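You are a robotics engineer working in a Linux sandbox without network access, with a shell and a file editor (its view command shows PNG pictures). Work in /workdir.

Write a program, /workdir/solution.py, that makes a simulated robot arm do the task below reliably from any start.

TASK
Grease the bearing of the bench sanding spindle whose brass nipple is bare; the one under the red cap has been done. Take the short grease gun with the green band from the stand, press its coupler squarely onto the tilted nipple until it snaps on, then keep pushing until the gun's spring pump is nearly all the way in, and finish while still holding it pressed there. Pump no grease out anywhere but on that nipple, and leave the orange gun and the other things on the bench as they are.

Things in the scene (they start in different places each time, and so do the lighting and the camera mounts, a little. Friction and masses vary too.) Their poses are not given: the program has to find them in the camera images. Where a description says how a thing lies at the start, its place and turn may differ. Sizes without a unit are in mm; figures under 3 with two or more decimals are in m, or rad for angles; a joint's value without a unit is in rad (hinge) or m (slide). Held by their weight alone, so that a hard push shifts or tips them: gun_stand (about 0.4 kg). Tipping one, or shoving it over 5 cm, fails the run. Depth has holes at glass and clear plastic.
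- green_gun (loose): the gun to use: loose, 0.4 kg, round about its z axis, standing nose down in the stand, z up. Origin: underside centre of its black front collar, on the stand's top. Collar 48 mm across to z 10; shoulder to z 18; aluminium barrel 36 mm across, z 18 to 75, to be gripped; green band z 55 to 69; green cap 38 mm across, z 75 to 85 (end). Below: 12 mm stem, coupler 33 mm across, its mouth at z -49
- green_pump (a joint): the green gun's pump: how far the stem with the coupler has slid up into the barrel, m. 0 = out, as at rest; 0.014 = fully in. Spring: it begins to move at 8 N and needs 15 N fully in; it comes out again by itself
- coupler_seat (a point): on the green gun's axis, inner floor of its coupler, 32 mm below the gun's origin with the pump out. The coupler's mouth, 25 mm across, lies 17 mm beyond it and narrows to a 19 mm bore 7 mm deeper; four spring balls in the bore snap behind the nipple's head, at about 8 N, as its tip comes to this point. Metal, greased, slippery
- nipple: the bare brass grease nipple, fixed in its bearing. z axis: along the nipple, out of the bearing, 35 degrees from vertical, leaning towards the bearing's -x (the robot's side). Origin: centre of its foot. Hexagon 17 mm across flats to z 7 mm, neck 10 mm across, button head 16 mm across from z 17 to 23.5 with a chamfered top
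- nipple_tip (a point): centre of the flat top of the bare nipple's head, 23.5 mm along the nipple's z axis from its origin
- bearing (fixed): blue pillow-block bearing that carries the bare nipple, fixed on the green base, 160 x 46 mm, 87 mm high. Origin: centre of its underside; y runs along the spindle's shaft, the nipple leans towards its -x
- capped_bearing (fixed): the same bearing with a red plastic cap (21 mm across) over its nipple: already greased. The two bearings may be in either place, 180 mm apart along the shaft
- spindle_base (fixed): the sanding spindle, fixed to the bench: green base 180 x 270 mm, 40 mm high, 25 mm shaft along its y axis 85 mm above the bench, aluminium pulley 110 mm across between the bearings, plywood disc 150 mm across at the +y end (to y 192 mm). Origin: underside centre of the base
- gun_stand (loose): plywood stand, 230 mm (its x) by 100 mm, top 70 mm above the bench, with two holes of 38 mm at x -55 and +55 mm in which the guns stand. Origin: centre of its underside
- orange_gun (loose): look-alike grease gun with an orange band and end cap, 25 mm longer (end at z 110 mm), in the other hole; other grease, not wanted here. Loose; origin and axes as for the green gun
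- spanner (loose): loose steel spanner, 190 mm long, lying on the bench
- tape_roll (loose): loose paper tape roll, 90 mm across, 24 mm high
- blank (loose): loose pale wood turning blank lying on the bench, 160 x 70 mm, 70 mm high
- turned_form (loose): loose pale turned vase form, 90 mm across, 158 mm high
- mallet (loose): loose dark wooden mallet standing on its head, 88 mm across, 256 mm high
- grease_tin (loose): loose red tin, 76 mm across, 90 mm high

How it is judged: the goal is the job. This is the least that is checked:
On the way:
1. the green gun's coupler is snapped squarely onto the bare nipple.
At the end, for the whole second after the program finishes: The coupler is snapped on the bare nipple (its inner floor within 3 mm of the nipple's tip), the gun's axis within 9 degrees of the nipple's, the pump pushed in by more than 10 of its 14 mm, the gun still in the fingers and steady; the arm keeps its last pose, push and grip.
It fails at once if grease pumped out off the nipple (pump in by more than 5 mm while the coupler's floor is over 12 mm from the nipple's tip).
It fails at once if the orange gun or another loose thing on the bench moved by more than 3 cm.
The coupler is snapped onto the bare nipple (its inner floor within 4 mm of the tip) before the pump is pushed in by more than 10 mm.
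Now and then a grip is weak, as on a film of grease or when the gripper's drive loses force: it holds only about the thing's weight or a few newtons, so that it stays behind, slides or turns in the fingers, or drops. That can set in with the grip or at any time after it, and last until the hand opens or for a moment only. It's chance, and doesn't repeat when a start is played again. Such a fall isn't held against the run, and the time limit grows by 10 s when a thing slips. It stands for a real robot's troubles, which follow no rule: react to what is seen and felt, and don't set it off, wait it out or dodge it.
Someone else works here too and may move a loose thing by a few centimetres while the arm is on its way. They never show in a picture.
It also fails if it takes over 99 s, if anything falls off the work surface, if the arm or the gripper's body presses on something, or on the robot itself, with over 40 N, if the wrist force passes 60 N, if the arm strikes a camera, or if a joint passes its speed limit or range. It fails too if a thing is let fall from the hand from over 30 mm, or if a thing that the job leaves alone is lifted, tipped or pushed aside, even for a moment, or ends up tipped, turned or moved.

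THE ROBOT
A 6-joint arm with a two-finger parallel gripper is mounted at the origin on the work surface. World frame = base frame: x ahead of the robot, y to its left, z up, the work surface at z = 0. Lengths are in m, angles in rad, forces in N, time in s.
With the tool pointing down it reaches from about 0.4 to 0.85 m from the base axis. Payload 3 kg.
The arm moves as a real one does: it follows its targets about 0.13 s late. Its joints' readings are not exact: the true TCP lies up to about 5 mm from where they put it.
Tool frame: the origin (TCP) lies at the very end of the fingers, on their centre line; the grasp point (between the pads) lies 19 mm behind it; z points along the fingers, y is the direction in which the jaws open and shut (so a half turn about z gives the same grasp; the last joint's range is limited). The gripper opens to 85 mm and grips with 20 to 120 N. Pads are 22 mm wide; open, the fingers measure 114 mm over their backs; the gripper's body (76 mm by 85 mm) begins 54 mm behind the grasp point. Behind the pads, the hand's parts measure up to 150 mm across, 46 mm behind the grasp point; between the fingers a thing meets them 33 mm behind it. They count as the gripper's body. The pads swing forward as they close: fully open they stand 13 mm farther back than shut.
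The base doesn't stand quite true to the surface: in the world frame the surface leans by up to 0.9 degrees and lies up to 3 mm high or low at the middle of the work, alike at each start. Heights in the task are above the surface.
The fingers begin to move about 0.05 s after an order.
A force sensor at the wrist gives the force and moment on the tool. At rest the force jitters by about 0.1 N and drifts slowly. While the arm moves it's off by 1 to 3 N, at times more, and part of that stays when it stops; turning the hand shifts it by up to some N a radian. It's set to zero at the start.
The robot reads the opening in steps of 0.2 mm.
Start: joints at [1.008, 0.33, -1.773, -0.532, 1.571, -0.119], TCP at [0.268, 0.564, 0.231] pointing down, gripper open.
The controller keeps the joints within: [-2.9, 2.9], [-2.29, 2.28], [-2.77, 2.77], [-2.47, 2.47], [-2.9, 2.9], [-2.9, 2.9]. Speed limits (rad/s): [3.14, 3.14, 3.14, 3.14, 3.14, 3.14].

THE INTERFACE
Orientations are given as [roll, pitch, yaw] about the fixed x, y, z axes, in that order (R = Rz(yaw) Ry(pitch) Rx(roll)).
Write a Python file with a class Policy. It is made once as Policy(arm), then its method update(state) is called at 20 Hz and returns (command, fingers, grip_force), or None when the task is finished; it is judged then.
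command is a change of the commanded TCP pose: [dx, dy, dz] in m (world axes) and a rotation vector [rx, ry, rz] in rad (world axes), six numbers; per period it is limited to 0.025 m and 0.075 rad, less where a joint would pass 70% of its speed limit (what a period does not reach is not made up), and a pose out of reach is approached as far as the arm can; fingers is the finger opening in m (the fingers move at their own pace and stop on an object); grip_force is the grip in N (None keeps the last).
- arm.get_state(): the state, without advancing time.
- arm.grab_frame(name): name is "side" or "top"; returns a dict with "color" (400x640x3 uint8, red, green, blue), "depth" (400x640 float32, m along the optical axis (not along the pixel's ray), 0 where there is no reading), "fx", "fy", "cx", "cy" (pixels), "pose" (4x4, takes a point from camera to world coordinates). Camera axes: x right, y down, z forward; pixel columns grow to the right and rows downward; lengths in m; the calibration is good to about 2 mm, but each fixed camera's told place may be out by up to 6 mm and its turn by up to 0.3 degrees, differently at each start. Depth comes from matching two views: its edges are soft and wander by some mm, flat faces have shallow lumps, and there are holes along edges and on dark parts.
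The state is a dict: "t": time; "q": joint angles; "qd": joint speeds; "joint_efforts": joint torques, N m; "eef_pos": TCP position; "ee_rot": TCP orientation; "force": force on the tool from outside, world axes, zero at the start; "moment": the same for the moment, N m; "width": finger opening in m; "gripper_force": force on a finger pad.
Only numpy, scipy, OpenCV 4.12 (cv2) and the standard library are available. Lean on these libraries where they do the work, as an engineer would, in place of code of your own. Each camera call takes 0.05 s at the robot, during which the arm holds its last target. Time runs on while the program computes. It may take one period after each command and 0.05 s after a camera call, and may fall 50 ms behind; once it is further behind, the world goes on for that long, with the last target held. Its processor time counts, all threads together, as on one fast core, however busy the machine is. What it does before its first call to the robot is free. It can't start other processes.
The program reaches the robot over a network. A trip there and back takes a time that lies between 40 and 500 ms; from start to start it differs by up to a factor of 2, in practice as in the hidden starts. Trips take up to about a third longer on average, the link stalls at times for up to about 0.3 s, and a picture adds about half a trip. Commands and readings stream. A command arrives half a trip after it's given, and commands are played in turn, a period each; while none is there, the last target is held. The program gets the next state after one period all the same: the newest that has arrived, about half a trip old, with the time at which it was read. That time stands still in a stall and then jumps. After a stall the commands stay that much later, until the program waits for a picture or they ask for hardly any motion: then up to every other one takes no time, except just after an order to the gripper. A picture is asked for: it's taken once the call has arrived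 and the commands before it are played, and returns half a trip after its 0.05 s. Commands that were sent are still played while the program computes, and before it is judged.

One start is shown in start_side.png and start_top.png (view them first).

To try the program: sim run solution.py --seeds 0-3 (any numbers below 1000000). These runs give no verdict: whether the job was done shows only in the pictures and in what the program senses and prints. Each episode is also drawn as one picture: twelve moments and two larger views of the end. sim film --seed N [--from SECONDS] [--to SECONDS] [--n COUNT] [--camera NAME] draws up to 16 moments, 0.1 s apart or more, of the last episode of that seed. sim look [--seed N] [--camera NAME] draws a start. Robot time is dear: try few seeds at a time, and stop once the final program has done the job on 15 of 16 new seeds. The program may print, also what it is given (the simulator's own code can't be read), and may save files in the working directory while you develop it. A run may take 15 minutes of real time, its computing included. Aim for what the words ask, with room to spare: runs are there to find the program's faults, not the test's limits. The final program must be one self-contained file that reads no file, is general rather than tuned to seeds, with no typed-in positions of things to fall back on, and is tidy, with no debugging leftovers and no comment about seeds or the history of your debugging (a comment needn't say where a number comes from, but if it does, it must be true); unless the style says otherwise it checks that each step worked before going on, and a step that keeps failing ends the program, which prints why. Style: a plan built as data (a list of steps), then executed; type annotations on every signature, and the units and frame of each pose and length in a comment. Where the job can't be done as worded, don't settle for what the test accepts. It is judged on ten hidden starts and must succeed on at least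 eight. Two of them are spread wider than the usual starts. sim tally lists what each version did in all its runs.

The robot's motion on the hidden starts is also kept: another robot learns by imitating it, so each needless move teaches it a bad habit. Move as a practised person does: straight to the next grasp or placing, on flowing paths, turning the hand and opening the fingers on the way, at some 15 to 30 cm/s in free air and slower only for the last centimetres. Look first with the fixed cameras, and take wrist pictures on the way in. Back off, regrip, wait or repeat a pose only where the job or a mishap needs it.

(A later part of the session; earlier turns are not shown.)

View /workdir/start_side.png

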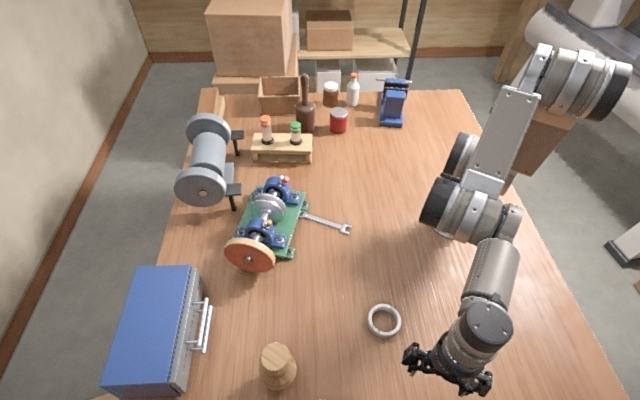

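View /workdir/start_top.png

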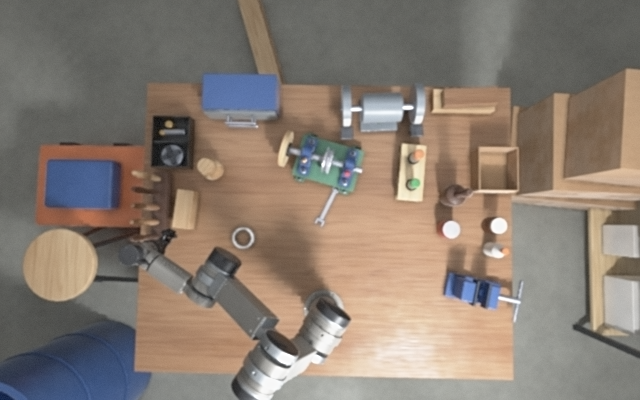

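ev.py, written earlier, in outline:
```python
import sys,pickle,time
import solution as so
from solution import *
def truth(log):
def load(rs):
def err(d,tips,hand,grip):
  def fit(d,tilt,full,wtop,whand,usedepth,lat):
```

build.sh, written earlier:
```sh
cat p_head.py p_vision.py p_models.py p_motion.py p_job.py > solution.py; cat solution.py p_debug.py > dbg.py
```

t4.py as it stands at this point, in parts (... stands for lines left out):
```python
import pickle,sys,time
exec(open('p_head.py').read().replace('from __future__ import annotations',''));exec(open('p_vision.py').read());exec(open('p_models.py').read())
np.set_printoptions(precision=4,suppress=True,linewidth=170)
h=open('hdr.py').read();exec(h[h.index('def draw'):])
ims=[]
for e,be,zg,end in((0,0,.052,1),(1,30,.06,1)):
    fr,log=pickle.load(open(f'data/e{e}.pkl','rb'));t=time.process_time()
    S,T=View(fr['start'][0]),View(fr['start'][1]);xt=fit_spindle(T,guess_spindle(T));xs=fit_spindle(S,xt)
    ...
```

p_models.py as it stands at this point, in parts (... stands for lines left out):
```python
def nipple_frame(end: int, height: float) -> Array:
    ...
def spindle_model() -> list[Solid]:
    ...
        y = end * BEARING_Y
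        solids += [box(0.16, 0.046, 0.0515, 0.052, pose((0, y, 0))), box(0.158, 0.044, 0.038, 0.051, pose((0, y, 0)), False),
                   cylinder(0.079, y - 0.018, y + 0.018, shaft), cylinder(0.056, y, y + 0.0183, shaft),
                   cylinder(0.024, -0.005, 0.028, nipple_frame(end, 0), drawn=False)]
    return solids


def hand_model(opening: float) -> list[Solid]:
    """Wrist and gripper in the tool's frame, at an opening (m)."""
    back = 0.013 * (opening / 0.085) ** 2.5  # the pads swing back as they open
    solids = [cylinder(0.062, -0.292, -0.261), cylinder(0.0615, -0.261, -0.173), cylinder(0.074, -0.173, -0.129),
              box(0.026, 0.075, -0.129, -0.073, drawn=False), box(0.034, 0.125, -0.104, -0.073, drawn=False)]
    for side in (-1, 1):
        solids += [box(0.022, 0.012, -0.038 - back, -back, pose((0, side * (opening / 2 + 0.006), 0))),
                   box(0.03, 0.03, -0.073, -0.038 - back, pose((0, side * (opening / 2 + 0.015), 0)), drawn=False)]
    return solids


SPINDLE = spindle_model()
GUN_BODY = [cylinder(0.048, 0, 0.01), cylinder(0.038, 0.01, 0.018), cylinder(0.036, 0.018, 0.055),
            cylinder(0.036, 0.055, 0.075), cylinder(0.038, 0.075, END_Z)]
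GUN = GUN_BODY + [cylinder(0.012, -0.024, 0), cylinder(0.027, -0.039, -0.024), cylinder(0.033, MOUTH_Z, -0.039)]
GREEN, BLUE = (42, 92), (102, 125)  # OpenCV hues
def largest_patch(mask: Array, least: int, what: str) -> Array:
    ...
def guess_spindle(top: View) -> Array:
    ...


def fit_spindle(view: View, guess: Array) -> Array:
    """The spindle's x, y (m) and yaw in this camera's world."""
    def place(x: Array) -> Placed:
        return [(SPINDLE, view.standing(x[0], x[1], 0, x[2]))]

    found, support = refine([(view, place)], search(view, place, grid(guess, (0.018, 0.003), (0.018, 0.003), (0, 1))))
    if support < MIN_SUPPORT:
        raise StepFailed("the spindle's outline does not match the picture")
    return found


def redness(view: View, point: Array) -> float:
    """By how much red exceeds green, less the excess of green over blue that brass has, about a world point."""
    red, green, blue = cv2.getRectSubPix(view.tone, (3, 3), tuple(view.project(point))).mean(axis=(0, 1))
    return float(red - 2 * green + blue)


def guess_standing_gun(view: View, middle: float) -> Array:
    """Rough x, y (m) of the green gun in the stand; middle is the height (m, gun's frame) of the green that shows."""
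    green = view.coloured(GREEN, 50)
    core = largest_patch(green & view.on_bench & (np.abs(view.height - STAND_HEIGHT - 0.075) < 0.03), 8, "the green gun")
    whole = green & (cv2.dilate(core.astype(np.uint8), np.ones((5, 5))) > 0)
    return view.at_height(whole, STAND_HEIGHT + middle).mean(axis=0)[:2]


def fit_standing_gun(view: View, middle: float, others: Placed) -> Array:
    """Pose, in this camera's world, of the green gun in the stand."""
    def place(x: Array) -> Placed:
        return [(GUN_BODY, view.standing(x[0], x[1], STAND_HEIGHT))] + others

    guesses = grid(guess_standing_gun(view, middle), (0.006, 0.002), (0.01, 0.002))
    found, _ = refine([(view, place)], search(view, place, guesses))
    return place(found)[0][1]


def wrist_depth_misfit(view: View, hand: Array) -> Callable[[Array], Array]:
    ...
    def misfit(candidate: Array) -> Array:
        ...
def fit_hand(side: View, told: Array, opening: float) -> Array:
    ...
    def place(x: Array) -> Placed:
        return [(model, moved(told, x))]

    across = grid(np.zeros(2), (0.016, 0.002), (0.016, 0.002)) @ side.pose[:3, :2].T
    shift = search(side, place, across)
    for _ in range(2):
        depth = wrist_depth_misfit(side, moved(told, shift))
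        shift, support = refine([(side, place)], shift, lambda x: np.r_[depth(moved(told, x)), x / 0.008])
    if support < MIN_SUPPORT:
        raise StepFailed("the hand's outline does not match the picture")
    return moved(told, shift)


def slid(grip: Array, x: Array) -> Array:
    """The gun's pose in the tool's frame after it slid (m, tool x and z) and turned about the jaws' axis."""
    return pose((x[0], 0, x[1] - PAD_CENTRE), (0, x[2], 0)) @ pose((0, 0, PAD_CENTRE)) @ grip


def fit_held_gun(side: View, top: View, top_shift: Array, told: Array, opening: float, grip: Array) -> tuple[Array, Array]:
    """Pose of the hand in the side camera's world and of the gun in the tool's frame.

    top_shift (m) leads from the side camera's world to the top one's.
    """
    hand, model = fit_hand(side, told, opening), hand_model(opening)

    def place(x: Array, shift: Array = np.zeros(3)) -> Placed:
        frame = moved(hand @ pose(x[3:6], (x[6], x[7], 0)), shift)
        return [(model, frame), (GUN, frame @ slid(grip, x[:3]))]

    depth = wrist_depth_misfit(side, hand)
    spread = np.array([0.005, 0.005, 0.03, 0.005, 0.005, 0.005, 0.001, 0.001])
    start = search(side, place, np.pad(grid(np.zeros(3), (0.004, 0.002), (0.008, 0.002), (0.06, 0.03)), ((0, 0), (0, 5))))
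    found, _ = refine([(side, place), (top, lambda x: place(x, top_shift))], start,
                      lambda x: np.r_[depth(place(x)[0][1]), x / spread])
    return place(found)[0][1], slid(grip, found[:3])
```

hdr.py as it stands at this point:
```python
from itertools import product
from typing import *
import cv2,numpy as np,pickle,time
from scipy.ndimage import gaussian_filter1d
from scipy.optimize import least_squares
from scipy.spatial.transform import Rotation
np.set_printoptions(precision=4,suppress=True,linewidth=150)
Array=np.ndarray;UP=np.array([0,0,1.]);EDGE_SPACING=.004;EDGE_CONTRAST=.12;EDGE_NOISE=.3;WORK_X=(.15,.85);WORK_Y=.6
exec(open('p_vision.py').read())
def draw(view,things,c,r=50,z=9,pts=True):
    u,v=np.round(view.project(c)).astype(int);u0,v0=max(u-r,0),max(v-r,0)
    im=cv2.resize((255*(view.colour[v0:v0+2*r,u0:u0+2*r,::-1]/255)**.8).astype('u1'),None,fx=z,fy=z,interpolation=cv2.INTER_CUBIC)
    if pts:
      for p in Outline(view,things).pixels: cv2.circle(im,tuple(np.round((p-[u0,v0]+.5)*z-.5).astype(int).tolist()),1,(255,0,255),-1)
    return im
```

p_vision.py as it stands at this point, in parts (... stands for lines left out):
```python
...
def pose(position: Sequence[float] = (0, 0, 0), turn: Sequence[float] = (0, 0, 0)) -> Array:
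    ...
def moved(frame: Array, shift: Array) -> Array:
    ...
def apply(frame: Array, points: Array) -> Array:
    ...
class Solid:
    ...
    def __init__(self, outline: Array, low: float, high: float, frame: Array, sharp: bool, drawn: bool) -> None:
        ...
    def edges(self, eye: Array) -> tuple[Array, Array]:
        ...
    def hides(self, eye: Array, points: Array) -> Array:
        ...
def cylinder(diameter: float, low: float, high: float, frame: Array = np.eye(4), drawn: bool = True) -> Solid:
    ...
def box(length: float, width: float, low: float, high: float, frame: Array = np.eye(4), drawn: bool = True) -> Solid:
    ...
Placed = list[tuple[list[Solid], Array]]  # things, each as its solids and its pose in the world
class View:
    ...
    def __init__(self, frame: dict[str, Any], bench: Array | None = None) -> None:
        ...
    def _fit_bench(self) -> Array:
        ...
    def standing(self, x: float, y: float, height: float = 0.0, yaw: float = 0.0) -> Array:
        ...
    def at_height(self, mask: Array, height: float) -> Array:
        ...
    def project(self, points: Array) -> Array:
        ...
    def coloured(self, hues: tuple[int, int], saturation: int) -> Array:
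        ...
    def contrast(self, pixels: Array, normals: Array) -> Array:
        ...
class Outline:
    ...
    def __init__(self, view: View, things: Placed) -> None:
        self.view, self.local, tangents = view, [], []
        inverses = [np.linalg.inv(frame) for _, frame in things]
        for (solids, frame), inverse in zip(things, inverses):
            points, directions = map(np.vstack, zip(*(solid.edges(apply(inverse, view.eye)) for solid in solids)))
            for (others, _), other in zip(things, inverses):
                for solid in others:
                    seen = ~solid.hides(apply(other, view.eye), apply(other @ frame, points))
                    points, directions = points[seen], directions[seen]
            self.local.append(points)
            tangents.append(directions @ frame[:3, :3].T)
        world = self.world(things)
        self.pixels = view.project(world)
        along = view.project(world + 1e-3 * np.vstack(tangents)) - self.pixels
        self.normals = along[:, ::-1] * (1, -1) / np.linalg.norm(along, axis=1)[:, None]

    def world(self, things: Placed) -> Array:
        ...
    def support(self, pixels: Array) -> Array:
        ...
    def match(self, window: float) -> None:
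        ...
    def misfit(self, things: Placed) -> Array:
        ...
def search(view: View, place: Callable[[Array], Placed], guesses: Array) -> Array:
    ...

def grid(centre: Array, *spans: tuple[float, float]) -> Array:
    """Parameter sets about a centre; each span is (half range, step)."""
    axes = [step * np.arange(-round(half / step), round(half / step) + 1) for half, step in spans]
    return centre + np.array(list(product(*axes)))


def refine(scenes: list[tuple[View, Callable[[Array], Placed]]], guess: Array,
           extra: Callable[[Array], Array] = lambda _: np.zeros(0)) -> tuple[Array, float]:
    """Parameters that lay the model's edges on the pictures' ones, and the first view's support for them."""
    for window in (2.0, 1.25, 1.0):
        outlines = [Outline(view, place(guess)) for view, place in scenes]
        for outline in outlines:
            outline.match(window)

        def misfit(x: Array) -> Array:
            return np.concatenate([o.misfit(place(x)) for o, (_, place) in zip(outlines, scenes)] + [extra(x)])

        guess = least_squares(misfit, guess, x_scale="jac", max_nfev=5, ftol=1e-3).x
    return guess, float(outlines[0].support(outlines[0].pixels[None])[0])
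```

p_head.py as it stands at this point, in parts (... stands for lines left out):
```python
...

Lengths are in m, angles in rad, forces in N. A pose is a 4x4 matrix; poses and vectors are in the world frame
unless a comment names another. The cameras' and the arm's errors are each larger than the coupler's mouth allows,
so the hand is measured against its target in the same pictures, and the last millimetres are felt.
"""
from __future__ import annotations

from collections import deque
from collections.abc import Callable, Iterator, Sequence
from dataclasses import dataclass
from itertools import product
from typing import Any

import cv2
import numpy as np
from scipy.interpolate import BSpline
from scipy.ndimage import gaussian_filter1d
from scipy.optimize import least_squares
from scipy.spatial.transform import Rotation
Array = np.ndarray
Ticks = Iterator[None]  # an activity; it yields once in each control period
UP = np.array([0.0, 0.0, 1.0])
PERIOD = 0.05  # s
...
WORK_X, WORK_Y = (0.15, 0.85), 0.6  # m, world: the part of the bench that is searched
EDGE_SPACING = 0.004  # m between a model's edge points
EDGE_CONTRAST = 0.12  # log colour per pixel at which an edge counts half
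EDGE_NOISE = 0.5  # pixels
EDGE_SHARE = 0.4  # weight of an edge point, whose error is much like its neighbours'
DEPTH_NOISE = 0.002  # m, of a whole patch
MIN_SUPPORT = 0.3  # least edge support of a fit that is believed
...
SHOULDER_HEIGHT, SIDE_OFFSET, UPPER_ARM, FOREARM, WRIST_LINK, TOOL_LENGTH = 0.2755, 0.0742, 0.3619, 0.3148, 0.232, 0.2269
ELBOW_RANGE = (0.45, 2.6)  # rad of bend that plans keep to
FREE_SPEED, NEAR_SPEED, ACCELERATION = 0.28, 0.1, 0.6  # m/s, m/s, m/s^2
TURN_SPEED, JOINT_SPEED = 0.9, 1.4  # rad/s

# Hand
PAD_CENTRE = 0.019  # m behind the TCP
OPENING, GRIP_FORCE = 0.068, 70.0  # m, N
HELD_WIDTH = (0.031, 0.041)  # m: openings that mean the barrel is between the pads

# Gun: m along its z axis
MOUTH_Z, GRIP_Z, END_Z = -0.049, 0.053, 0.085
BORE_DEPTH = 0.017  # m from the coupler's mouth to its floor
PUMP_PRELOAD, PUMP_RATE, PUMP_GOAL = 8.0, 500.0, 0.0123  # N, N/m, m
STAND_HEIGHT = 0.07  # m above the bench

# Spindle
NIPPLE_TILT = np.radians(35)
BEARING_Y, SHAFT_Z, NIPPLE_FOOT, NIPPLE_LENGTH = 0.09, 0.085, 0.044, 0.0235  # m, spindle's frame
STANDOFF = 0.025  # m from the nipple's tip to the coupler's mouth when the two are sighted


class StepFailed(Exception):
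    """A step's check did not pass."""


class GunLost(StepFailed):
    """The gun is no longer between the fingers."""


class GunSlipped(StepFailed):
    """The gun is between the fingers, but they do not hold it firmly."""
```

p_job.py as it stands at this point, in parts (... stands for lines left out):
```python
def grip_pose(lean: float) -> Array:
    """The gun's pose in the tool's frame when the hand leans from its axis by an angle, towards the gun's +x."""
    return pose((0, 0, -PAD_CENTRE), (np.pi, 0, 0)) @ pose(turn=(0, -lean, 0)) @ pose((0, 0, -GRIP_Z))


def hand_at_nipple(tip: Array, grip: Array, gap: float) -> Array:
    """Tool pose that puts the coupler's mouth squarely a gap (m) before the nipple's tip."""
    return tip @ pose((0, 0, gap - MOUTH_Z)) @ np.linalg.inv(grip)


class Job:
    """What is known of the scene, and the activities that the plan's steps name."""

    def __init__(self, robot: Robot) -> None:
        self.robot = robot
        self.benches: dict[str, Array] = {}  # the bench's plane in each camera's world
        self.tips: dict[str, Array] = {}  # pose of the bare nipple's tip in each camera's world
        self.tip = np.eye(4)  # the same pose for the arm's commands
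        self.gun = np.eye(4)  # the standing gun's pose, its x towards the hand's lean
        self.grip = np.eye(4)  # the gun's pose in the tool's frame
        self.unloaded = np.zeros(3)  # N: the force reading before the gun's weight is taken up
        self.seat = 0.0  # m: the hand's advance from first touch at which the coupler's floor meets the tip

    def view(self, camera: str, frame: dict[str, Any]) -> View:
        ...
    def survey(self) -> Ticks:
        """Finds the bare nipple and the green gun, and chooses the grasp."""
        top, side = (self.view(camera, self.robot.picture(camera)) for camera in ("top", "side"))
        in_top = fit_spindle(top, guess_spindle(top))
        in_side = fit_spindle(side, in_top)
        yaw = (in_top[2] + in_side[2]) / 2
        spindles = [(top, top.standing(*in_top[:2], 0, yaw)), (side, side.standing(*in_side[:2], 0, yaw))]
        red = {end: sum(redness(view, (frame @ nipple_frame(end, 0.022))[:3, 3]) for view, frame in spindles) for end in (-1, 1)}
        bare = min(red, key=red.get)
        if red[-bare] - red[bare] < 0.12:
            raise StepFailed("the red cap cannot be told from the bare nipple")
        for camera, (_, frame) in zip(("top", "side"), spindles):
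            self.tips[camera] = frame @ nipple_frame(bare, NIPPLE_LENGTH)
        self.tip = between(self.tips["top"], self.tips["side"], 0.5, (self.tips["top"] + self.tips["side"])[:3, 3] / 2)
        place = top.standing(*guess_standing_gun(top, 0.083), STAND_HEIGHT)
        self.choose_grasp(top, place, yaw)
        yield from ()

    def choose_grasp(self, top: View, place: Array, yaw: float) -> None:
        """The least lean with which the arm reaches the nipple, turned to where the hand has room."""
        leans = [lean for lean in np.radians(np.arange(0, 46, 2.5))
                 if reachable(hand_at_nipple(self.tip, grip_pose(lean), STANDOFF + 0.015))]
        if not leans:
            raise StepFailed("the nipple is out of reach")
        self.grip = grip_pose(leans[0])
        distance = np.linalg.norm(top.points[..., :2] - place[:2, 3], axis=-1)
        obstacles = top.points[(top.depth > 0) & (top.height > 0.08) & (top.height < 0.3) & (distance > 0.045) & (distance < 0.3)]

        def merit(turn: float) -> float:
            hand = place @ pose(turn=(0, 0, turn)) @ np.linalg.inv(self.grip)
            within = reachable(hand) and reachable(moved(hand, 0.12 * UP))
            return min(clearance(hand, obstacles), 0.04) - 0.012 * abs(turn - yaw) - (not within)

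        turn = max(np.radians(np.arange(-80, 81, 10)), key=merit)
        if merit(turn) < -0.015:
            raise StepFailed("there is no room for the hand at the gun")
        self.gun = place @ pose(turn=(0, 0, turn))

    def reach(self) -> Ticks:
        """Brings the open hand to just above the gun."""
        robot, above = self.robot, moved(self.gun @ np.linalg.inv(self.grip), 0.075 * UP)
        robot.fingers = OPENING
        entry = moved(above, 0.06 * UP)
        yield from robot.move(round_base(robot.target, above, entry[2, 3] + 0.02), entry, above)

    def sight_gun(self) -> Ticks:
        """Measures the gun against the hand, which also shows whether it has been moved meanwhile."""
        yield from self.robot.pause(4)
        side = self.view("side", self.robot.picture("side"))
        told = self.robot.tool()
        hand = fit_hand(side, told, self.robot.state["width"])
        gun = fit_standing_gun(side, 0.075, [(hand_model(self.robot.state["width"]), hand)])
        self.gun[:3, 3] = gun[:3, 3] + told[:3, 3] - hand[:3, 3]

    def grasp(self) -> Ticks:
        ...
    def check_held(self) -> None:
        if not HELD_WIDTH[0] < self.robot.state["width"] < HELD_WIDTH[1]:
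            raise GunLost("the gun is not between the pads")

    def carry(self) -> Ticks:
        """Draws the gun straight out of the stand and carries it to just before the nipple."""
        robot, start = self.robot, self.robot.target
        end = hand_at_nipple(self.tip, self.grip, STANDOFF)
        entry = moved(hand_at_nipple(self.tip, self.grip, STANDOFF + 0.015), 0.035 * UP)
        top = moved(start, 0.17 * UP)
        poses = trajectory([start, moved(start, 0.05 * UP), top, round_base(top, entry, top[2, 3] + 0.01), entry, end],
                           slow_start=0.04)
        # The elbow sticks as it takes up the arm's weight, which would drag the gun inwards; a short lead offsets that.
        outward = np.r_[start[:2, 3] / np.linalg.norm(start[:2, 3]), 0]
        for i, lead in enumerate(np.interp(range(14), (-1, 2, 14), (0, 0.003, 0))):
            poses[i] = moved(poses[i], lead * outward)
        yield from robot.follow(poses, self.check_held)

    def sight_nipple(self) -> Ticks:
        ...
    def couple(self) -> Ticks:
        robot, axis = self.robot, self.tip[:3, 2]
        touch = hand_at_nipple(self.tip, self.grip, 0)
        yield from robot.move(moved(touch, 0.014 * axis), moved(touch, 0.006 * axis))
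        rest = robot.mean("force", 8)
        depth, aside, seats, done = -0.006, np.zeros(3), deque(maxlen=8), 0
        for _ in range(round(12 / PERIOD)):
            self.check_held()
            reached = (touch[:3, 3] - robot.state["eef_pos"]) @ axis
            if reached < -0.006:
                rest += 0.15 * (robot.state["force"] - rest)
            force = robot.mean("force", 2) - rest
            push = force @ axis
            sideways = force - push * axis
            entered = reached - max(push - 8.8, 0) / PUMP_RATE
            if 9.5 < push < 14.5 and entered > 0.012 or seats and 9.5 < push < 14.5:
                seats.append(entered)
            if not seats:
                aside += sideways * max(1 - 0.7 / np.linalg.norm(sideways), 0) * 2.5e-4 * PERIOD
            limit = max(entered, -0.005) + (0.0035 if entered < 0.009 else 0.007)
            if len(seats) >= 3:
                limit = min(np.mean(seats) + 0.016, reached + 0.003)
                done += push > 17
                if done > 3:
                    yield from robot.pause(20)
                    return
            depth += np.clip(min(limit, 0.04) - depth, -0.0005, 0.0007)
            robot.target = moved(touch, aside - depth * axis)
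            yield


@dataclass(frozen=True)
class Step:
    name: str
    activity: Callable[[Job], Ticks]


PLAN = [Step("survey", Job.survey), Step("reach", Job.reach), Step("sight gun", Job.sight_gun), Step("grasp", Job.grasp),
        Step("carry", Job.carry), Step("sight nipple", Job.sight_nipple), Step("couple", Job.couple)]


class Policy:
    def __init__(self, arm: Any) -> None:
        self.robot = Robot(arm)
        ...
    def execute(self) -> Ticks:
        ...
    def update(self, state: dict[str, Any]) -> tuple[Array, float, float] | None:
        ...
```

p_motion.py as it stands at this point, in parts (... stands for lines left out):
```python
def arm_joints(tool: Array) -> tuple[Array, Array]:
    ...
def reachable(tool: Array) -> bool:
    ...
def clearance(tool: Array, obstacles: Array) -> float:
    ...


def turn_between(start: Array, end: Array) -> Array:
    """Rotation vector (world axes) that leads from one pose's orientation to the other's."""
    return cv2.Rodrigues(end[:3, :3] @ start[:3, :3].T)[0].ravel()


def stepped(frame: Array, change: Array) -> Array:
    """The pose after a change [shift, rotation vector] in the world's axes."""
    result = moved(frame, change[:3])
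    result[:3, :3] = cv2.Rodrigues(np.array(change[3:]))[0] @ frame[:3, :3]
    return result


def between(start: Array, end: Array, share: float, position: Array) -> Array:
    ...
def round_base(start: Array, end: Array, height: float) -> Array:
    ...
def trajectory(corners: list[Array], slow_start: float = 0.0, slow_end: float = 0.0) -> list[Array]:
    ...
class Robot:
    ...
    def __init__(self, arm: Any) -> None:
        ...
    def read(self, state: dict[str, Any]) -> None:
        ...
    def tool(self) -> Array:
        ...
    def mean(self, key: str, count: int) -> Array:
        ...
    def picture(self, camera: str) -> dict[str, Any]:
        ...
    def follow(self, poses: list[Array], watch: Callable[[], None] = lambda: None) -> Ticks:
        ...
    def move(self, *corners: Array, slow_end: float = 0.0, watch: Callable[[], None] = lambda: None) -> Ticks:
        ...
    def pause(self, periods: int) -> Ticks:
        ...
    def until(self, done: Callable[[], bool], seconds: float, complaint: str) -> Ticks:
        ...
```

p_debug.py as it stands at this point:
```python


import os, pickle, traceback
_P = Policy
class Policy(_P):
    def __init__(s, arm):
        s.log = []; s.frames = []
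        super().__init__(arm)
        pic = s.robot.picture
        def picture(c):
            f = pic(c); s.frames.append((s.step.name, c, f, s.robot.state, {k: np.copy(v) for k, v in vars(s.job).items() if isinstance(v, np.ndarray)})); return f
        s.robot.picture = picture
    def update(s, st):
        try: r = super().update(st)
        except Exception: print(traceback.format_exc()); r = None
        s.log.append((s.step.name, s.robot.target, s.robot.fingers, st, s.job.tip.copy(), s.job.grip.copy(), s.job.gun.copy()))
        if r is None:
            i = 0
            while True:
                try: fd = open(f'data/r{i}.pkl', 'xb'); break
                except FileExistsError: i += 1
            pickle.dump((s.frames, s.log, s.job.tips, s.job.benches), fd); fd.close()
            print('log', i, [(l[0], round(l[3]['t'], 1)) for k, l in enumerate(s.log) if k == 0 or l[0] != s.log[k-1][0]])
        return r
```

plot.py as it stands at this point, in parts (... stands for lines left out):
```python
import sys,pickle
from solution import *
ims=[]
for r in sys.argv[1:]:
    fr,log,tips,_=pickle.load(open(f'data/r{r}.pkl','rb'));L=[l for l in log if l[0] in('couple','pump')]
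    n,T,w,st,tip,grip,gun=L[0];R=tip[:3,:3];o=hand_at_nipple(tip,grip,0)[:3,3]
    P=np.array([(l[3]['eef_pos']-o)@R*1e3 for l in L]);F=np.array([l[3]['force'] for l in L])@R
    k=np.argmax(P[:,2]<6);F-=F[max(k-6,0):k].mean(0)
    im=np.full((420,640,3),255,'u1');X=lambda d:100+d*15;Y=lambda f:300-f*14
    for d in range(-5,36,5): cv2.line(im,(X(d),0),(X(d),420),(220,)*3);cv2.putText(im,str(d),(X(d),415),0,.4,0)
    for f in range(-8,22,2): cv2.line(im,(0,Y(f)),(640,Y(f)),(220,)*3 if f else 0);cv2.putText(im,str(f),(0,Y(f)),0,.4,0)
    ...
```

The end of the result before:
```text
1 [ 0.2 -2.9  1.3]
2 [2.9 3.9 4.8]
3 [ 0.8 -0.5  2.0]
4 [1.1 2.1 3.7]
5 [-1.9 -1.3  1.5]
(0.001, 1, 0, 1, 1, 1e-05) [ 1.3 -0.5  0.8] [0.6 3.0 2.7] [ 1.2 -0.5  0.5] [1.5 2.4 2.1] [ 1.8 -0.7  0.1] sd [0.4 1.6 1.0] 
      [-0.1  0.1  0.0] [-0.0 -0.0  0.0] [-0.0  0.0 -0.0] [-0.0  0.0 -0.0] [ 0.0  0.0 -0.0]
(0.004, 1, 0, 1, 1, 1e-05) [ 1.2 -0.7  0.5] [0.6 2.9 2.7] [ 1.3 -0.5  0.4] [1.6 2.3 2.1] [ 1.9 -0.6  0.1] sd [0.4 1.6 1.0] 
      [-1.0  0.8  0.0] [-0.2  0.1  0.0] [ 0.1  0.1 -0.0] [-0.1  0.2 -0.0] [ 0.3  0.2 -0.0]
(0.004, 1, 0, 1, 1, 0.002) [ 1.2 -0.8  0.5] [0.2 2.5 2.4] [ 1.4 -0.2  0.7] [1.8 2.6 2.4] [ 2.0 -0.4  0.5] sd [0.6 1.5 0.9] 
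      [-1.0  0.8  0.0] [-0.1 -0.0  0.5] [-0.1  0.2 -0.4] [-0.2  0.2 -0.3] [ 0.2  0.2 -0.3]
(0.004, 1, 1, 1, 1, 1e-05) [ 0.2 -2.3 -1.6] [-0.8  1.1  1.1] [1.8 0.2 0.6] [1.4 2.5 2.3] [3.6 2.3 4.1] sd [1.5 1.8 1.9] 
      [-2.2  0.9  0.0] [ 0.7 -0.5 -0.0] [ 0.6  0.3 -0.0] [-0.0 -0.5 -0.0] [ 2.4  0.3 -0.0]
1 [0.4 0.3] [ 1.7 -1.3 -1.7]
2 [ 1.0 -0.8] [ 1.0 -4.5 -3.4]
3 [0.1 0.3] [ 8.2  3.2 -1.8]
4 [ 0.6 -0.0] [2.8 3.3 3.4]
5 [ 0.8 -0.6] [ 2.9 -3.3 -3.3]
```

```bash
cd /workdir; python3 - <<'E'
s=open('p_models.py').read()
a=s.index("def slid(")
s=s[:a]+'''def slid(grip: Array, x: Array) -> Array:
    """The gun's pose in the tool's frame after it slid across and along its axis (m) and turned about the jaws' axis."""
    pivot = grip @ pose((0, 0, GRIP_Z), (0, x[2], 0))
    return pivot @ pose((x[0], 0, x[1] - GRIP_Z))


def solidity(view: View, gun: Array) -> float:
    """How well (0 to 1) the depth readings agree with a gun at this pose."""
    points = apply(gun, np.outer((-0.04, -0.03, 0.0, 0.01, 0.02, 0.03), UP))
    column, row = np.clip(np.round(view.project(points)).astype(int), 0, np.array(view.depth.shape[::-1]) - 1).T
    behind = view.depth[row, column] - (points - view.eye) @ view.pose[:3, 2] + 0.018
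    return float(np.mean(1 / (1 + (behind / 0.025) ** 2)))


def fit_held_gun(side: View, told: Array, opening: float, grip: Array) -> tuple[Array, Array]:
    """Pose of the hand in the side camera's world, and of the gun in the tool's frame, wherever it has slipped to."""
    hand, model = fit_hand(side, told, opening), hand_model(opening)
    blinds = hand_model(opening, drawn=False)

    def place(x: Array) -> Placed:
        return [(blinds, hand), (GUN, hand @ slid(grip, x))]

    def merit(x: Array) -> float:
        outline = Outline(side, place(x))
        return outline.support(outline.pixels[None])[0] + 0.25 * solidity(side, place(x)[1][1])

    start = search(side, place, grid(np.zeros(3), (0.004, 0.002), (0.006, 0.002), (0.075, 0.025)))
    far = max(grid(np.array([0, -0.005, 0]), (0, 1), (0.025, 0.005), (0.8, 0.05)),
              key=lambda x: solidity(side, place(x)[1][1]) + darkness(side, place(x)[1][1]))
    if np.any(np.abs(far - start) > (1, 0.006, 0.1)):
        far = search(side, place, grid(far, (0.009, 0.003), (0.006, 0.002), (0.12, 0.03)))
        start = far if merit(far) > merit(start) + 0.02 else start
    depth = wrist_depth_misfit(side, hand)

    def place_both(x: Array) -> Placed:
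        frame = moved(hand, x[3:])
        return [(model, frame), (GUN, frame @ slid(grip, start + x[:3]))]

    found, _ = refine(side, place_both, np.zeros(6),
                      lambda x: np.r_[depth(moved(hand, x[3:])), x / (0.004, 0.004, 0.04, 0.005, 0.005, 0.005)])
    hand, grip = moved(hand, found[3:]), slid(grip, start + found[:3])
    if solidity(side, hand @ grip) < 0.4:
        raise StepFailed("the gun cannot be made out in the hand")
    return hand, grip
'''
s=s.replace('''def fit_held_gun''','''def darkness(view: View, gun: Array) -> float:
    """How much darker (0 to 1) the picture is at the black collar than on the barrel, for a gun at this pose."""
    towards = np.append(apply(np.linalg.inv(gun), view.eye)[:2], 0)
    points = apply(gun, np.outer((0.024, 0.018), towards / np.linalg.norm(towards)) + np.outer((0.006, 0.03), UP))
    collar, barrel = (cv2.getRectSubPix(view.tone, (2, 2), tuple(pixel)).mean() for pixel in view.project(points))
    return float(np.clip(barrel - collar, 0, 1))


def fit_held_gun''')
s=s.replace("def hand_model(opening: float)","def hand_model(opening: float, drawn: bool = True)")
s=s.replace("""    solids = [cylinder(0.062, -0.292, -0.261), cylinder(0.0615, -0.261, -0.173), cylinder(0.074, -0.173, -0.129),
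              box(0.026,""","""    solids = [cylinder(*size, drawn=drawn) for size in ((0.062, -0.292, -0.261), (0.0615, -0.261, -0.173), (0.074, -0.173, -0.129))]
    solids += [box(0.026,""").replace("(opening / 2 + 0.006), 0))),","(opening / 2 + 0.006), 0)), drawn),")
s=s.replace("refine([(view, place)],","refine(view, place,").replace("refine([(side, place)],","refine(side, place,")
open('p_models.py','w').write(s)
s=open('p_vision.py').read()
a=s.index("def refine(")
s=s[:a]+'''def refine(view: View, place: Callable[[Array], Placed], guess: Array,
           extra: Callable[[Array], Array] = lambda _: np.zeros(0)) -> tuple[Array, float]:
    """Parameters that lay the model's edges on the picture's and keep extra misfits small, and their support."""
    for window in (2.0, 1.25, 1.0):
        outline = Outline(view, place(guess))
        outline.match(window)
        guess = least_squares(lambda x: np.r_[outline.misfit(place(x)), extra(x)], guess,
                              x_scale="jac", max_nfev=5, ftol=1e-3).x
    return guess, float(outline.support(outline.pixels[None])[0])
'''
s=s.replace('''        world = self.world(things)
''','''        world = self.world(things)
        if len(world) < 20:
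            raise StepFailed("what is looked for is hidden")
''')
open('p_vision.py','w').write(s)
s=open('p_head.py').read()
s=s.replace("8.0, 500.0, 0.0123  # N, N/m, m","8.65, 500.0, 0.0126  # N as the wrist feels it, N/m, m")
s+='''class NippleMissed(StepFailed):
    """The coupler did not go onto the nipple."""


'''
s=s.replace("0.085, 0.044,","0.085, 0.0445,")
open('p_head.py','w').write(s)
E
cat > p_job.py <<'E'


# ---------------------------------------------------------------- the job
def grip_pose(lean: float) -> Array:
    """The gun's pose in the tool's frame when the hand leans from its axis by an angle, towards the gun's +x."""
    return pose((0, 0, -PAD_CENTRE), (np.pi, 0, 0)) @ pose(turn=(0, -lean, 0)) @ pose((0, 0, -GRIP_Z))


def hand_at_nipple(tip: Array, grip: Array, gap: float) -> Array:
    """Tool pose that puts the coupler's mouth squarely a gap (m) before the nipple's tip."""
    return tip @ pose((0, 0, gap - MOUTH_Z)) @ np.linalg.inv(grip)


class Press:
    """Advances the held gun along its axis by feel, from a tool pose at which its mouth should just touch.

    Readings come late, so the target never runs more than a given lead ahead of where the coupler is known to
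    have got. Whatever the coupler meets, the pump then takes up no more than that lead.
    """

    def __init__(self, robot: Robot, touch: Array, axis: Array) -> None:
        self.robot, self.touch, self.axis = robot, touch, axis  # the axis points back along the gun
        self.depth = float((touch - robot.target)[:3, 3] @ axis)  # m: the target's advance from the touch
        self.aside = np.zeros(3)  # m: the target's shift off the axis
        self.rest, self.rest_moment = robot.mean("force", 8), robot.mean("moment", 8)  # N, N m without contact
        self.history: deque[float] = deque(maxlen=round(1.6 / PERIOD))  # m: the coupler's advance of late
        self.feel()

    def feel(self) -> None:
        robot = self.robot
        self.reached = float((self.touch[:3, 3] - robot.mean("eef_pos", 2)) @ self.axis)  # m: the hand's advance
        if self.reached < -0.006:
            self.rest += 0.15 * (robot.state["force"] - self.rest)
            self.rest_moment += 0.15 * (robot.state["moment"] - self.rest_moment)
        force = robot.mean("force", 2) - self.rest
        self.push = float(force @ self.axis)  # N
        self.sideways = force - self.push * self.axis  # N
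        self.pump = max(self.push - PUMP_PRELOAD, 0) / PUMP_RATE  # m
        self.history.append(self.reached - self.pump)

    def entered(self) -> float:
        """How far (m) the coupler has gone past the touch."""
        return float(np.mean(list(self.history)[-(5 if self.pump else 1):]))

    def stuck(self) -> bool:
        return len(self.history) == self.history.maxlen and self.pump > 0.001 and np.ptp(self.history) < 0.0015

    def advance(self, lead: float, give: bool) -> Ticks:
        """One period's advance, at most a lead (m) ahead of the coupler, giving way to a sideways force if asked."""
        room = max(self.entered(), -0.005) + lead - self.depth
        if room > 0 or room < -0.001:
            self.depth += np.clip(room, -PRESS_SPEED * PERIOD, PRESS_SPEED * PERIOD)
        strength = np.linalg.norm(self.sideways)
        if give and strength > 0.7:
            self.aside += self.sideways * (1 - 0.7 / strength) * GIVE_RATE * PERIOD
            self.aside *= min(1.0, 0.005 / np.linalg.norm(self.aside))
        self.robot.target = moved(self.touch, self.aside - self.depth * self.axis)
        yield
        self.feel()

    def contact(self, mouth: Array) -> Array:
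        """Unit vector from the axis towards where the rim is touched; mouth is its centre (m) in the tool's frame."""
        lever = self.touch[:3, :3] @ (mouth - np.array([0, 0, -SENSOR_BACK]))
        force = self.robot.mean("force", 10) - self.rest
        offset = np.cross(self.axis, self.robot.mean("moment", 10) - self.rest_moment - np.cross(lever, force))
        return offset / np.linalg.norm(offset)


class Job:
    """What is known of the scene, and the activities that the plan's steps name."""

    def __init__(self, robot: Robot) -> None:
        self.robot = robot
        self.benches: dict[str, Array] = {}  # the bench's plane in each camera's world
        self.obstacles = np.zeros((0, 3))  # m: points on the taller things round the stand
        self.tip_seen = self.hole_seen = np.eye(4)  # the nipple's tip and the gun's place, in the side camera's world
        self.tip = self.gun = np.eye(4)  # the tip's and the resting gun's pose, as the joints would tell them
        self.grip = np.eye(4)  # the gun's pose in the tool's frame
        self.felt_shift = np.zeros(3)  # m: correction of the tip's place after a miss
        self.press: Press | None = None

    def view(self, camera: str) -> View:
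        view = View(self.robot.picture(camera), self.benches.get(camera))
        self.benches[camera] = view.bench
        return view

    def settled_view(self) -> Generator[None, None, View]:
        """The side picture, once the arm has caught up with its target."""
        yield from self.robot.pause(5)
        return self.view("side")

    def check_held(self) -> None:
        if self.robot.state["width"] < HELD_WIDTH[0]:
            raise GunLost("the gun is not between the pads")

    def survey(self) -> Ticks:
        """Finds the bare nipple and the green gun, and chooses the grasp."""
        top, side = self.view("top"), self.view("side")
        tip_from_above, self.tip_seen = find_bare_nipple(top, side)
        self.tip = between(tip_from_above, self.tip_seen, 0.5, (tip_from_above + self.tip_seen)[:3, 3] / 2)
        self.gun = top.standing(*guess_standing_gun(top, 0.083), STAND_HEIGHT)
        distance = np.linalg.norm(top.points[..., :2] - self.gun[:2, 3], axis=-1)
        tall = (top.depth > 0) & (top.height > 0.08) & (top.height < 0.3)
        self.obstacles = top.points[tall & (distance > 0.045) & (distance < 0.3)]
        self.choose_grasp()
        yield from ()

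    def choose_grasp(self) -> None:
        """Takes the least lean with which the arm reaches the nipple."""
        grips = (grip_pose(lean) for lean in np.radians(np.arange(0, 46, 2.5)))
        grip = next((grip for grip in grips if reachable(hand_at_nipple(self.tip, grip, STANDOFF + 0.015))), None)
        if grip is None:
            raise StepFailed("the nipple is out of reach")
        self.grip = grip
        self.choose_turn()

    def choose_turn(self) -> None:
        """Turns the grasp about the standing gun's axis to where the hand has room and little turning to do."""
        def turned(yaw: float) -> Array:
            return self.gun @ pose(turn=(0, 0, yaw - heading(self.gun)))

        def merit(yaw: float) -> float:
            hand = turned(yaw) @ np.linalg.inv(self.grip)
            within = reachable(hand) and reachable(moved(hand, 0.13 * UP))
            return min(clearance(hand, self.obstacles), 0.04) - 0.012 * abs(yaw - heading(self.tip)) - (not within)

        best = max(np.radians(np.arange(-110, 111, 10)), key=merit)
        if merit(best) < -0.02:
            raise StepFailed("there is no room for the hand at the stand")
        self.gun = turned(best)

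    def hand_at_gun(self, height: float) -> Array:
        """Tool pose a height (m) above the one that holds the gun at its resting place."""
        return moved(self.gun @ np.linalg.inv(self.grip), height * UP)

    def reach(self) -> Ticks:
        """Brings the open hand to just above the gun."""
        robot, entry = self.robot, self.hand_at_gun(0.135)
        robot.fingers = OPENING
        far = np.linalg.norm((entry - robot.target)[:2, 3]) > 0.15
        way = [round_base(robot.target, entry, entry[2, 3] + 0.02), entry] if far else []
        yield from robot.move(*way, self.hand_at_gun(0.08))

    def sight_gun(self) -> Ticks:
        """Measures the gun against the hand, which also shows whether it has been moved meanwhile."""
        side = yield from self.settled_view()
        told, opening = self.robot.tool(), self.robot.state["width"]
        hand = fit_hand(side, told, opening)
        self.hole_seen = fit_standing_gun(side, [(hand_model(opening, drawn=False), hand)])
        self.gun = moved(self.gun, (self.hole_seen + told - hand - self.gun)[:3, 3])

    def grasp(self) -> Ticks:
        robot = self.robot
        robot.fingers = OPENING
        yield from robot.move(*(self.hand_at_gun(height) for height in (0.075, 0.05, 0)), slow_end=0.02)
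        robot.fingers = 0.0
        yield from robot.until(lambda: robot.state["width"] < HELD_WIDTH[1], 2.5, "the fingers do not close on the barrel")
        yield from robot.pause(2)
        self.check_held()

    def carry(self) -> Ticks:
        """Draws the gun straight out of the stand and carries it to just before the nipple."""
        start = self.robot.target
        entry = moved(hand_at_nipple(self.tip, self.grip, STANDOFF + 0.015), 0.035 * UP)
        top = moved(start, 0.17 * UP)
        poses = trajectory([start, moved(start, 0.05 * UP), top, round_base(top, entry, top[2, 3] + 0.01), entry,
                            hand_at_nipple(self.tip, self.grip, STANDOFF)], slow_start=0.04)
        # The elbow sticks as it takes up the arm's weight, which would drag the gun inwards; a short lead offsets that.
        outward = np.r_[start[:2, 3] / np.linalg.norm(start[:2, 3]), 0]
        for i, lead in enumerate(np.interp(range(14), (-1, 2, 14), (0, 0.003, 0))):
            poses[i] = moved(poses[i], lead * outward)
        yield from self.robot.follow(poses, self.check_held)

    def sight_held_gun(self) -> Generator[None, None, tuple[Array, float, float]]:
        """Measures the grip anew. Gives the shift (m) from the side camera's world to the joints', and how far
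        the gun has turned (rad) and slid (m) in the fingers."""
        side = yield from self.settled_view()
        self.check_held()
        told, before = self.robot.tool(), self.grip
        hand, self.grip = fit_held_gun(side, told, self.robot.state["width"], before)
        slide = np.linalg.norm(apply(self.grip, GRIP_Z * UP) - apply(before, GRIP_Z * UP))
        return (told - hand)[:3, 3], float(np.linalg.norm(turn_between(before, self.grip))), float(slide)

    def sight_nipple(self) -> Ticks:
        """Measures the gun against the nipple. One that has slipped is squared up, and has to stay so."""
        for _ in range(2):
            shift, turn, slide = yield from self.sight_held_gun()
            self.tip = moved(self.tip, self.tip_seen[:3, 3] + shift + self.felt_shift - self.tip[:3, 3])
            if turn < 0.1 and slide < 0.008:
                return
            squared = hand_at_nipple(self.tip, self.grip, STANDOFF)
            pads = apply(np.linalg.inv(self.grip), -PAD_CENTRE * UP)
            if not reachable(squared) or abs(pads[0]) > 0.009 or abs(pads[2] - GRIP_Z) > 0.015:
                break
            yield from self.robot.move(moved(squared, 0.01 * self.tip[:3, 2]), squared, watch=self.check_held)
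        raise GunSlipped("the gun slips in the fingers")

    def couple(self) -> Ticks:
        """Presses the coupler on until the balls snap behind the nipple's head."""
        robot, axis = self.robot, self.tip[:3, 2]
        touch = hand_at_nipple(self.tip, self.grip, 0)
        yield from robot.move(moved(touch, 0.014 * axis), moved(touch, 0.005 * axis))
        self.press = press = Press(robot, touch, axis)
        peak = 0.0  # N
        for _ in range(round(14 / PERIOD)):
            self.check_held()
            entered, peak = press.entered(), max(peak, press.push)
            drawn_on = peak > 2.5 and press.push < -0.5 and entered > 0.007
            on_floor = press.pump > 0.0005 and abs(entered - BORE_DEPTH) < 0.004
            if drawn_on or on_floor:
                return
            if press.stuck() or entered > BORE_DEPTH + SLIP_TRAVEL:
                break
            yield from press.advance(SAFE_LEAD if entered < 0.009 or entered > BORE_DEPTH else 2 * SAFE_LEAD, True)
        if press.stuck() and press.entered() < 0.009:
            self.felt_shift += press.aside + 0.005 * press.contact(apply(self.grip, MOUTH_Z * UP))
        raise NippleMissed("the coupler did not snap on")

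    def pump(self) -> Ticks:
        """Pushes the pump nearly in, short of its hard stop, and stays there."""
        press, lead = self.press, PUMP_GOAL
        strokes: deque[float] = deque(maxlen=8)
        for _ in range(round(12 / PERIOD)):
            self.check_held()
            if press.entered() > BORE_DEPTH + SLIP_TRAVEL:
                raise GunSlipped("the gun slides back in the fingers")
            strokes.append(press.pump)
            steady = len(strokes) == strokes.maxlen and abs(np.polyfit(range(len(strokes)), strokes, 1)[0]) < 6e-5
            if steady and np.mean(strokes) > PUMP_GOAL - 0.0012:
                print(f"Done: coupler on the nipple, pump in by {1000 * np.mean(strokes):.1f} mm")
                return
            if steady and np.mean(strokes) > PUMP_GOAL - 0.003:
                lead = min(lead + 5e-5, PUMP_GOAL + 0.0015)  # joint friction holds the arm short of its target
            yield from press.advance(lead, press.pump < 0.006)
        raise StepFailed("the pump does not stay in")

    def back_off(self) -> Ticks:
        """Withdraws along the nipple."""
        robot, axis = self.robot, self.tip[:3, 2]
        gap = (robot.target - hand_at_nipple(self.tip, self.grip, 0))[:3, 3] @ axis
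        if gap < STANDOFF - 0.005:
            yield from robot.move(moved(robot.target, (STANDOFF - gap) * axis), watch=self.check_held)

    def carry_back(self) -> Ticks:
        """Brings the gun upright over its hole in the stand."""
        robot = self.robot
        self.choose_turn()
        start, top = moved(robot.target, 0.06 * UP), self.hand_at_gun(0.17)
        yield from robot.move(start, round_base(start, top, top[2, 3] + 0.01), top, self.hand_at_gun(0.075), watch=self.check_held)

    def stand_gun(self) -> Ticks:
        """Lowers the gun into its hole and lets go, to grip it afresh."""
        robot = self.robot
        shift, _, _ = yield from self.sight_held_gun()
        self.gun = moved(self.gun, self.hole_seen[:3, 3] + shift - self.gun[:3, 3])
        for _ in range(4):
            yield from robot.move(self.hand_at_gun(0.065), self.hand_at_gun(0.005 - MOUTH_Z))
            press = Press(robot, self.hand_at_gun(-MOUTH_Z), UP)
            for _ in range(round(6 / PERIOD)):
                if press.entered() > 0.007 or press.stuck():
                    break
                yield from press.advance(SAFE_LEAD, True)
            if press.entered() > 0.007:
                yield from robot.move(moved(self.hand_at_gun(0.004), press.aside), slow_end=0.05)
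                robot.fingers = OPENING
                yield from robot.until(lambda: robot.state["width"] > OPENING - 0.01, 2.5, "the fingers do not open")
                yield from robot.move(moved(robot.target, 0.075 * UP))
                self.choose_grasp()
                return
            self.gun = moved(self.gun, press.aside - 0.003 * press.contact(apply(self.grip, MOUTH_Z * UP)))
        raise StepFailed("the gun does not go back into the stand")

    def look_for_gun(self) -> Ticks:
        """Finds the gun after the fingers have lost it."""
        self.robot.fingers = OPENING
        side = yield from self.settled_view()
        self.gun = moved(self.gun, np.r_[guess_standing_gun(side, 0.075) - self.hole_seen[:2, 3], 0])
        self.choose_grasp()


# ---------------------------------------------------------------- the plan
@dataclass(frozen=True)
class Step:
    name: str
    activity: Callable[[Job], Ticks]  # raises StepFailed if its check does not pass
    repeatable: bool = False  # whether it may simply be done again


FETCH = [Step("reach", Job.reach), Step("sight gun", Job.sight_gun, True), Step("grasp", Job.grasp), Step("carry", Job.carry)]
GREASE = [Step("sight nipple", Job.sight_nipple, True), Step("couple", Job.couple), Step("pump", Job.pump)]
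BACK_OFF = Step("back off", Job.back_off)
PLAN = [Step("survey", Job.survey, True), *FETCH, *GREASE]
REMEDIES = {  # what is done in place of the rest of the plan after a mishap
    GunLost: [Step("look for gun", Job.look_for_gun, True), *FETCH, *GREASE],
    GunSlipped: [BACK_OFF, Step("carry back", Job.carry_back), Step("stand gun", Job.stand_gun), *FETCH, *GREASE],
    NippleMissed: [BACK_OFF, *GREASE],
}
MAX_FAILURES = 4  # of one step


class Policy:
    """Executes the plan, one control period for each call of update."""

    def __init__(self, arm: Any) -> None:
        self.robot = Robot(arm)
        self.job = Job(self.robot)
        self.step = PLAN[0]
        self.ticks = self.execute()

    def execute(self) -> Ticks:
        steps, failures = deque(PLAN), Counter()
        while steps:
            self.step = step = steps.popleft()
            try:
                yield from step.activity(self.job)
            except StepFailed as failure:
                print(f"{step.name}: {failure}")
                failures[step.name] += 1
                remedy = REMEDIES.get(type(failure), [step, *steps] if step.repeatable else [])
                if not remedy or failures[step.name] >= MAX_FAILURES:
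                    print(f"Stopped: the step '{step.name}' cannot be completed")
                    return
                steps = deque(remedy)

    def update(self, state: dict[str, Any]) -> tuple[Array, float, float] | None:
        self.robot.read(state)
        before = self.robot.target
        try:
            next(self.ticks)
        except StopIteration:
            return None
        after = self.robot.target
        return np.r_[after[:3, 3] - before[:3, 3], turn_between(before, after)], self.robot.fingers, GRIP_FORCE
E
python3 - <<'E'
s=open('p_head.py').read()
s=s.replace("import deque","import Counter, deque").replace("Callable, Iterator","Callable, Generator, Iterator")
s=s.replace("# Gun: m along","SENSOR_BACK = 0.19  # m behind the TCP: the point about which moments are read\n\n# Gun: m along").replace("pads\n\nSENSOR","pads\nSENSOR")
s=s.replace("when the two are sighted\n","""when the two are sighted

# Pressing
PRESS_SPEED = 0.014  # m/s
GIVE_RATE = 2.5e-4  # m/s for each N of sideways force
SAFE_LEAD = 0.0035  # m: less than the pump's stroke that would put out grease
SLIP_TRAVEL = 0.028  # m by which the gun can slide back in the fingers before its collar or cap stops it
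""")
open('p_head.py','w').write(s)
s=open('p_models.py').read()
s=s.replace('''def guess_standing_gun''','''def find_bare_nipple(top: View, side: View) -> tuple[Array, Array]:
    """Pose of the bare nipple's tip in the top and in the side camera's world; its z points out of the bearing."""
    in_top = fit_spindle(top, guess_spindle(top))
    in_side = fit_spindle(side, in_top)
    yaw = (in_top[2] + in_side[2]) / 2
    spindles = [(top, top.standing(*in_top[:2], 0, yaw)), (side, side.standing(*in_side[:2], 0, yaw))]
    red = {end: sum(redness(view, (frame @ nipple_frame(end, 0.02))[:3, 3]) for view, frame in spindles) for end in (-1, 1)}
    bare = min(red, key=red.get)
    if red[-bare] - red[bare] < 0.12:
        raise StepFailed("the red cap cannot be told from the bare nipple")
    return spindles[0][1] @ nipple_frame(bare, NIPPLE_LENGTH), spindles[1][1] @ nipple_frame(bare, NIPPLE_LENGTH)


def guess_standing_gun''').replace("view: View, middle: float, others: Placed","view: View, others: Placed").replace("guess_standing_gun(view, middle), (","guess_standing_gun(view, 0.075), (")
open('p_models.py','w').write(s)
s=open('p_motion.py').read()
s=s.replace('''def stepped(''','''def heading(frame: Array) -> float:
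    """Angle of the frame's x axis about the world's z."""
    return float(np.arctan2(frame[1, 0], frame[0, 0]))


def stepped(''')
open('p_motion.py','w').write(s)
s=open('p_debug.py').read().replace("s.job.tips,","s.job.tip_seen,");open('p_debug.py','w').write(s)
E
sh build.sh
cat > ev6.py <<'E'
from ev import *
np.random.seed(0)
for r in (1,2,3,4,5):
    fr,log,tips,B=pickle.load(open(f'data/r{r}.pkl','rb'));k=[f[0] for f in fr].index('sight nipple')+1;S=View(fr[k][2],B['side']);st=fr[k][3];g0=fr[k][4]['grip']
    d=dict(st=st,truth=truth(log));tips={'side':find_bare_nipple(View(fr[0][2]),View(fr[1][2]))[1]};told=pose(st['eef_pos'],st['ee_rot']);o=[]
    for x in [(0,0,0),(0,.004,.2),(0,.012,.55),(.003,0,-.4),(0,-.015,0),(0,.02,-.1)]:
        t=time.process_time();h,g=fit_held_gun(S,told,st['width'],slid(g0,np.array(x)));o+=[err(d,tips,h,g)]
        if not any(x): o+=[round(time.process_time()-t,2),round(solidity(S,h@g),2),round(darkness(S,h@g),2)]
    print(r,*o)
E
OMP_NUM_THREADS=1 python3 ev6.py
```

```text
1 [-0.9 -0.4  1.1] 0.36 0.89 0.46 [-3.6 -0.3  2.4] [-0.8 -0.5 10.0] [-0.6 -0.4  1.5] [-2.1 -0.3  2.0] [ 1.2 -0.5  1.2]
2 [0.9 3.1 2.4] 0.35 0.96 0.35 [2.5 3.0 2.2] [1.3 3.1 2.4] [1.4 3.0 2.2] [0.4 3.0 2.4] [1.5 3.1 2.4]
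3 [ 0.0 -0.6 -0.8] 0.46 0.94 0.46 [-0.1 -0.6 -1.2] [ 0.1 -0.7 -1.5] [ 0.1 -0.6 -0.2] [-0.0 -0.6 -0.6] [-0.0 -0.7 -1.3]
4 [-0.9  2.3  1.0] 0.46 0.97 0.49 [-7.5  2.3  2.8] [-2.3  2.4  2.5] [-1.7  2.3  1.2] [-0.5  2.2  0.9] [1.0 2.3 1.4]
5 [ 1.7 -0.7 -0.4] 0.43 0.77 0.31 [-4.5 -0.9 -1.1] [-4.6 -0.8 25.1] [-1.4 -0.9 23.8] [-0.3 -0.8 -7.9] [ 8.8 -0.8 27.0]
```

```bash
cd /workdir; python3 - <<'E'
s=open('p_models.py').read()
a=s.index("def solidity(");b=s.index("    depth = wrist_depth_misfit(side, hand)\n\n    def place_both")
s=s[:a]+'''def likeness(view: View, guns: Array) -> Array:
    """How much the picture looks like the gun at each of several poses, by its depth, black collar and green end."""
    axes, origins = guns[:, None, :3, 2], guns[:, None, :3, 3]
    across = np.cross(axes, view.eye - origins)
    across /= np.linalg.norm(across, axis=-1, keepdims=True)
    front, angles = np.cross(across, axes), np.radians([-55, -20, 20, 55])[:, None]

    def read(image: Array, radius: float, heights: Sequence[float]) -> tuple[Array, Array]:
        ring = origins + radius * (np.cos(angles) * front + np.sin(angles) * across)
        points = np.concatenate([ring + z * axes for z in heights], axis=1)
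        return cv2.remap(image, view.project(points).astype(np.float32), None, cv2.INTER_LINEAR), points

    def greenness(heights: Sequence[float]) -> Array:
        tone = read(view.tone, 0.018, heights)[0]
        return np.clip(tone[..., 1] - np.maximum(tone[..., 0], tone[..., 2]), 0, 0.2).mean(axis=1)

    depth, points = (np.concatenate(parts, axis=1) for parts in zip(read(view.depth, 0.01, (-0.042, -0.03)),
                                                                    read(view.depth, 0.018, (0.005, 0.02, 0.035))))
    solid = np.mean(1 / (1 + ((depth - (points - view.eye) @ view.pose[:3, 2]) / 0.03) ** 2), axis=1)
    collar, barrel, coupler = (read(view.tone, radius, heights)[0].mean(axis=(1, 2)) for radius, heights in
                               ((0.023, (0.003, 0.009)), (0.018, (0.024, 0.03)), (0.014, (-0.043, -0.036, -0.029))))
    dark = np.clip(np.minimum(barrel, coupler) - collar, 0, 0.6)
    return solid + dark + 3 * (greenness((0.059, 0.066, 0.079)) - greenness((0.035, 0.043, 0.05)))


def fit_held_gun(side: View, told: Array, opening: float, grip: Array) -> tuple[Array, Array]:
    """Pose of the hand in the side camera's world, and of the gun in the tool's frame, wherever it has slipped to."""
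    hand, model = fit_hand(side, told, opening), hand_model(opening)
    blinds = hand_model(opening, drawn=False)

    def place(x: Array) -> Placed:
        return [(blinds, hand), (GUN, hand @ slid(grip, x))]

    def best_near(centre: Array) -> tuple[float, Array]:
        slips = grid(centre, (0.006, 0.002), (0.006, 0.002), (0.09, 0.03))
        scenes, outline = [place(x) for x in slips], Outline(side, place(centre))
        merit = (outline.support(np.array([side.project(outline.world(scene)) for scene in scenes]))
                 + 0.25 * likeness(side, np.array([scene[1][1] for scene in scenes])))
        return merit.max(), slips[np.argmax(merit)]

    merit, start = best_near(np.zeros(3))
    slips = grid(np.zeros(3), (0, 1), (0.028, 0.004), (0.8, 0.05))
    far = slips[np.argmax(likeness(side, np.array([hand @ slid(grip, x) for x in slips])))]
    if np.any(np.abs(far) > (1, 0.005, 0.08)):
        far_merit, far = best_near(far)
        start = far if far_merit > merit + 0.01 else start
'''+s[b:]
s=s.replace("if solidity(side, hand @ grip) < 0.4:","if likeness(side, (hand @ grip)[None])[0] < 0.6:")
open('p_models.py','w').write(s)
E
sh build.sh; sed -i 's/round(solidity(S,h@g),2),round(darkness(S,h@g),2)/round(likeness(S,(h@g)[None])[0],2)/' ev6.py; OMP_NUM_THREADS=1 python3 ev6.py
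```

```text
1 [ 1.4 -0.5  1.2] 0.27 1.38 [ 1.6 -0.4  1.2] [-0.8 -0.4  3.9] [-0.3 -0.4  2.8] [ 1.1 -0.5  0.7] [ 1.0 -0.4  1.3]
2 [0.9 3.1 2.4] 0.3 1.49 [0.7 3.1 2.5] [0.9 3.1 2.4] [0.8 3.0 2.2] [0.6 3.1 2.7] [0.5 3.1 2.4]
3 [-0.0 -0.6 -0.8] 0.32 1.34 [-1.9 -0.5  0.8] [-0.2 -0.6  0.5] [-0.6 -0.6  0.1] [-0.7 -0.6  0.0] [ 0.3 -0.6 -0.8]
4 [0.0 2.3 1.2] 0.39 1.56 [0.3 2.2 1.2] [-1.4  2.3  1.2] [0.2 2.2 1.0] [-0.9  2.3  1.3] [0.1 2.2 1.1]
5 [ 1.7 -0.7 -0.4] 0.28 1.24 [ 1.7 -0.7 -0.4] [-0.5 -0.7 -0.3] [ 1.0 -0.8 -0.6] [ 1.7 -0.8 -0.6] [ 1.7 -0.7 -0.5]
```

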